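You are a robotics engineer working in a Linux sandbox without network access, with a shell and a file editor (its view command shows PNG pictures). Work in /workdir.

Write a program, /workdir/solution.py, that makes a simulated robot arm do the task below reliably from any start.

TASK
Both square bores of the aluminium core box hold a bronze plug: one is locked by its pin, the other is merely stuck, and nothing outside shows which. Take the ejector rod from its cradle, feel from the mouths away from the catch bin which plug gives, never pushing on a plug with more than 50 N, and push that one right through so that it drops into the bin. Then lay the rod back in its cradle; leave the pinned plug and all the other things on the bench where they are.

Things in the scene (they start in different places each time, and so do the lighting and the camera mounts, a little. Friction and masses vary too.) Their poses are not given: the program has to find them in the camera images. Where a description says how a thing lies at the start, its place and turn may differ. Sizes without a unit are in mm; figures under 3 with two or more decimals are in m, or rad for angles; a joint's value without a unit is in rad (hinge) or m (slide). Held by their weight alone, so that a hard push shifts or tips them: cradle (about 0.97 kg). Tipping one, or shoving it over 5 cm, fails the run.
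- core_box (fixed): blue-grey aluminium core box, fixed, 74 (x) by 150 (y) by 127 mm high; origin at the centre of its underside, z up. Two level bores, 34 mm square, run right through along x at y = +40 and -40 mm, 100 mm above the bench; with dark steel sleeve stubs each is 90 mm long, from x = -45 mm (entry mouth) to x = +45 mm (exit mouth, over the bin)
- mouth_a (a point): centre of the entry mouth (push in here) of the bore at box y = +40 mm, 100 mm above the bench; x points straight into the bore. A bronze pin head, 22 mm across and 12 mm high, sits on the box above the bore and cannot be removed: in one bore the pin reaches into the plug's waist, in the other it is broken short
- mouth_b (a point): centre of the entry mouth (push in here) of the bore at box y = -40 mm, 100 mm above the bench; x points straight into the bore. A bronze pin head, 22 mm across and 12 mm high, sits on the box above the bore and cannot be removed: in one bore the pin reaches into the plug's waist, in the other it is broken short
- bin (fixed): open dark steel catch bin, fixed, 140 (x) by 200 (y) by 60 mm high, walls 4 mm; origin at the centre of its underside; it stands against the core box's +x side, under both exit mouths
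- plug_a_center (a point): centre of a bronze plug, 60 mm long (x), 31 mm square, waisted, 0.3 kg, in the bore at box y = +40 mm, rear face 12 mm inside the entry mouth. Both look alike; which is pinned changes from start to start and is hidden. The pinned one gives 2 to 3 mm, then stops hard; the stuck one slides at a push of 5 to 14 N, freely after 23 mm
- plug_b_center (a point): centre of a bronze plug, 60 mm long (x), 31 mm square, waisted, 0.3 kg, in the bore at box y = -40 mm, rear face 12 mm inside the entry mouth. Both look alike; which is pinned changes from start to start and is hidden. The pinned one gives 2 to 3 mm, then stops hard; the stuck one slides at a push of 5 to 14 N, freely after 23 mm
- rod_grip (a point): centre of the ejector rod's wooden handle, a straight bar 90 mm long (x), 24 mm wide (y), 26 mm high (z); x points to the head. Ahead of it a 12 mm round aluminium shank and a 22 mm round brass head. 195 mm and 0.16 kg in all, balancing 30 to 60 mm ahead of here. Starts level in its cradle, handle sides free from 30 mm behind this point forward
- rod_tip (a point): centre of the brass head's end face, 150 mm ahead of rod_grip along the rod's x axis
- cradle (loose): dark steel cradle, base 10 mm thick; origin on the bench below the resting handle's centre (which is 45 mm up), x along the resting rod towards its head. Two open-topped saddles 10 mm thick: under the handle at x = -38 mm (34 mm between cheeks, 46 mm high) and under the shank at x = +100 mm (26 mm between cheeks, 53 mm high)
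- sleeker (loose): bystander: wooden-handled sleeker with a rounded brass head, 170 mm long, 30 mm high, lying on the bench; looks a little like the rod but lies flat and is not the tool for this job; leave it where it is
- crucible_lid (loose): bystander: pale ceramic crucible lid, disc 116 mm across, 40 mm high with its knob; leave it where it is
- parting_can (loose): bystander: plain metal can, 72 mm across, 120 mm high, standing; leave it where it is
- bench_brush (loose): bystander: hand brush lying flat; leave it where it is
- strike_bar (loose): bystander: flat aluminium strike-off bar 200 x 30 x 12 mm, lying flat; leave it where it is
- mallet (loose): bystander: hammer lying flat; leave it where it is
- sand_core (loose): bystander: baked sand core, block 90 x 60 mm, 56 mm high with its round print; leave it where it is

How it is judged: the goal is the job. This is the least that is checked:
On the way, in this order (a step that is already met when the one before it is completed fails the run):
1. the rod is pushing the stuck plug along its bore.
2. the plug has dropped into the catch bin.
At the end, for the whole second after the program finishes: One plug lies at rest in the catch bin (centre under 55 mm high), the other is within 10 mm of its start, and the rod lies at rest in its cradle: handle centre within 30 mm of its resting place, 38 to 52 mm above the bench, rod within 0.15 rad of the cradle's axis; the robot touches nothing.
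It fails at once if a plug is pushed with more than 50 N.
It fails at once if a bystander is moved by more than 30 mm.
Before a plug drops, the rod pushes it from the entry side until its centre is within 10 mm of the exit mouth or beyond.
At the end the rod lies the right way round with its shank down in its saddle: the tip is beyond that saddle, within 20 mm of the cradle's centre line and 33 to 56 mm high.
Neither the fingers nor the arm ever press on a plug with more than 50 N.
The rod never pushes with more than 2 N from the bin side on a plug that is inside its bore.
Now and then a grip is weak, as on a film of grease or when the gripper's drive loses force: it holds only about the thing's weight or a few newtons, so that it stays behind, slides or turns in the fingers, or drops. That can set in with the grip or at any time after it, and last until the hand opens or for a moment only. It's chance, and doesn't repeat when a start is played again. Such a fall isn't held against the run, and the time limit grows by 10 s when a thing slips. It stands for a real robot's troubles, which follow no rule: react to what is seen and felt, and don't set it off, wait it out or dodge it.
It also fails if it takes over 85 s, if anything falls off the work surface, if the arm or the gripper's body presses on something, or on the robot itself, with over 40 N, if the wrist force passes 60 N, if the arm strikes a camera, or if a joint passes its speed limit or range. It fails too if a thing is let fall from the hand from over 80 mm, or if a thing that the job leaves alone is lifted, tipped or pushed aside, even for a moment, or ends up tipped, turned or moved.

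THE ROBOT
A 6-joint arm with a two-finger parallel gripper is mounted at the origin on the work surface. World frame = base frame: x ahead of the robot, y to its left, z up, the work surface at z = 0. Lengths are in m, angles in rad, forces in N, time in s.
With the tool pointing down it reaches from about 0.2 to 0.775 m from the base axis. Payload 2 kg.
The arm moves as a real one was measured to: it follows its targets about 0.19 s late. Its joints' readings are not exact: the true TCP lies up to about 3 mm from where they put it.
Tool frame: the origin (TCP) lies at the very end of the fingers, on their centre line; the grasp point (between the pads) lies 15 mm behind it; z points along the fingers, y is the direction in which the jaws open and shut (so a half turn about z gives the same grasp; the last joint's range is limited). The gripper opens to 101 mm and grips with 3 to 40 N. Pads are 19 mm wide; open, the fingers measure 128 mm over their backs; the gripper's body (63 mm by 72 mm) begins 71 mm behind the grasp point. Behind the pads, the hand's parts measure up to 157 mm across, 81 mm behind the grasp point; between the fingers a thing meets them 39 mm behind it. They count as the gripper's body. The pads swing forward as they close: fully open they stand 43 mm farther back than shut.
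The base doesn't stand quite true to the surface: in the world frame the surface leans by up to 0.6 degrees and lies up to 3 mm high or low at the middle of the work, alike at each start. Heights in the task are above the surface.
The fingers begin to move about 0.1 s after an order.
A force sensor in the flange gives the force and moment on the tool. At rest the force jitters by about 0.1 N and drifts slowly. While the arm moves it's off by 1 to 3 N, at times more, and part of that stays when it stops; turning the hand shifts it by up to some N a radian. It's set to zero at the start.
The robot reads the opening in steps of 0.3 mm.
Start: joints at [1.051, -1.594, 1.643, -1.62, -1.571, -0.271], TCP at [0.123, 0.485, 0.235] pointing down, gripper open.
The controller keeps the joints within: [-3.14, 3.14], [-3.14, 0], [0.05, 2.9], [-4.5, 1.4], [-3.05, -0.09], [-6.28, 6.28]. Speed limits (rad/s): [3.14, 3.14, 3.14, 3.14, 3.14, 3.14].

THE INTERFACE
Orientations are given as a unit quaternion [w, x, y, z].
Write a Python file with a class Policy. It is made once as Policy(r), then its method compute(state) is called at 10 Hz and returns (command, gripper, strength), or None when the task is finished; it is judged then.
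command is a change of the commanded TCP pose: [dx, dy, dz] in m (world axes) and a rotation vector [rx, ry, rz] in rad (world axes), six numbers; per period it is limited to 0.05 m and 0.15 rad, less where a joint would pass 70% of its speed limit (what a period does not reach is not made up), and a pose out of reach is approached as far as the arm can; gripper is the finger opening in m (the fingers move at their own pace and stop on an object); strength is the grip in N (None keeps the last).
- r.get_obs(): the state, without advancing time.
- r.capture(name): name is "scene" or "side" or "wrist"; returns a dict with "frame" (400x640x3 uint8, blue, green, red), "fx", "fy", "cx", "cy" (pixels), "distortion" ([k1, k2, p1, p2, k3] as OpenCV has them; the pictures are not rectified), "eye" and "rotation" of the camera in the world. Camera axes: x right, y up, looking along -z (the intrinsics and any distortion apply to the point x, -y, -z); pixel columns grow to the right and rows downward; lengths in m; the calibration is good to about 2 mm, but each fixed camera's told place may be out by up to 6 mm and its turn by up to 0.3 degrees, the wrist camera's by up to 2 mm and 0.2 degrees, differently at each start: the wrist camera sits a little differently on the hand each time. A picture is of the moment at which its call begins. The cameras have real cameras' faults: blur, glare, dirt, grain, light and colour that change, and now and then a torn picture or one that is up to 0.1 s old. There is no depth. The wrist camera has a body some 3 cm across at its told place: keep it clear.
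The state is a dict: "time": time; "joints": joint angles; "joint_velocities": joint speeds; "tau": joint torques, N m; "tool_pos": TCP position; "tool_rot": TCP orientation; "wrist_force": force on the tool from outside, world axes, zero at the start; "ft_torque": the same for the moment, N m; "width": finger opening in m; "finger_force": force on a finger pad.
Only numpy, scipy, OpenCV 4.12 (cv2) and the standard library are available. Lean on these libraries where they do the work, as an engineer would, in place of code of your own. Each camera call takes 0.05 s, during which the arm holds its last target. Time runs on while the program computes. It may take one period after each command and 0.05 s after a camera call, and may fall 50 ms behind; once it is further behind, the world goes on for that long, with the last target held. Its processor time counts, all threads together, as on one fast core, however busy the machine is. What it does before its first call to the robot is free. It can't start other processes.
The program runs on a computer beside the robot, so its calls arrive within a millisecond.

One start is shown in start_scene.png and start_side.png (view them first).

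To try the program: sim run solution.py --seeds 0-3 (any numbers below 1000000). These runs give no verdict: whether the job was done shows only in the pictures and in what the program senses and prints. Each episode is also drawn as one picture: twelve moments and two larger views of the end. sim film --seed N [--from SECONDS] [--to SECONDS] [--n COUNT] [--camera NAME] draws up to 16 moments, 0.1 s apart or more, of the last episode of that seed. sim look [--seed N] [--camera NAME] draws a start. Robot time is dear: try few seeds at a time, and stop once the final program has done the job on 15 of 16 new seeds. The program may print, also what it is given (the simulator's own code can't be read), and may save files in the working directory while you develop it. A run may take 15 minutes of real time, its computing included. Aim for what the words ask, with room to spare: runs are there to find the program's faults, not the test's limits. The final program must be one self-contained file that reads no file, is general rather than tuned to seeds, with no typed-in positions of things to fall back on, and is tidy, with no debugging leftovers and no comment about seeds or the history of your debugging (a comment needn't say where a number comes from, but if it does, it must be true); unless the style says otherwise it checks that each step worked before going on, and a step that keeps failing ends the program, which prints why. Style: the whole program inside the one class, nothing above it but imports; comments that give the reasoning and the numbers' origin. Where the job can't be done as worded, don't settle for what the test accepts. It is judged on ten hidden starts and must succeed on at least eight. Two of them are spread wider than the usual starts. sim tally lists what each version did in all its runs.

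```bash
cd /workdir; ls -la; sim --help; nproc; python3 -c "import cv2,scipy,numpy;print(cv2.__version__,scipy.__version__,numpy.__version__)"
```

View /workdir/start_scene.png

View /workdir/start_side.png

```text
total 648
drwxr-xr-x  3 agent agent   4096 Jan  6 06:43 .
drwxr-xr-x 23 root  root    4096 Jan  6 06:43 ..
drwxr-xr-x  2 agent agent   4096 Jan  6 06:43 pics
-rw-r--r--  1 agent agent 286659 Jan  1  1970 start_scene.png
-rw-r--r--  1 agent agent 364022 Jan  1  1970 start_side.png
usage: sim [-h] {run,look,film,tally} ...

positional arguments:
  {run,look,film,tally}

options:
  -h, --help            show this help message and exit
4
4.12.0 1.16.1 2.3.5
```

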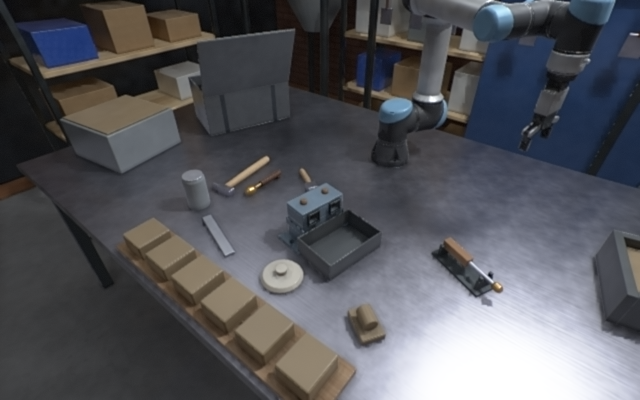

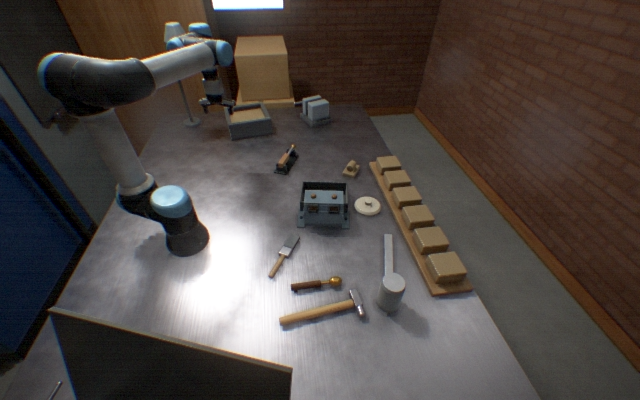

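```bash
cd /workdir; for c in run look film tally; do sim $c --help; done; ls pics; for s in 1 2 3 4 5 6; do sim look --seed $s; done; sim look --seed 1 --camera wrist; ls pics
```

```text
usage: sim run [-h] [--seeds SEEDS] [--film] program

positional arguments:
  program

options:
  -h, --help     show this help message and exit
  --seeds SEEDS
  --film
usage: sim look [-h] [--seed SEED] [--camera CAMERA]

options:
  -h, --help       show this help message and exit
  --seed SEED
  --camera CAMERA
usage: sim film [-h] [--seed SEED] [--from START] [--to STOP] [--n N]
                [--camera CAMERA]

options:
  -h, --help       show this help message and exit
  --seed SEED
  --from START
  --to STOP
  --n N
  --camera CAMERA
usage: sim tally [-h] [program]

positional arguments:
  program

options:
  -h, --help  show this help message and exit
picture: /workdir/pics/look_1.png
picture: /workdir/pics/look_2.png
picture: /workdir/pics/look_3.png
picture: /workdir/pics/look_4.png
picture: /workdir/pics/look_5.png
picture: /workdir/pics/look_6.png
picture: /workdir/pics/look_7.png
look_1.png
look_2.png
look_3.png
look_4.png
look_5.png
look_6.png
look_7.png
```

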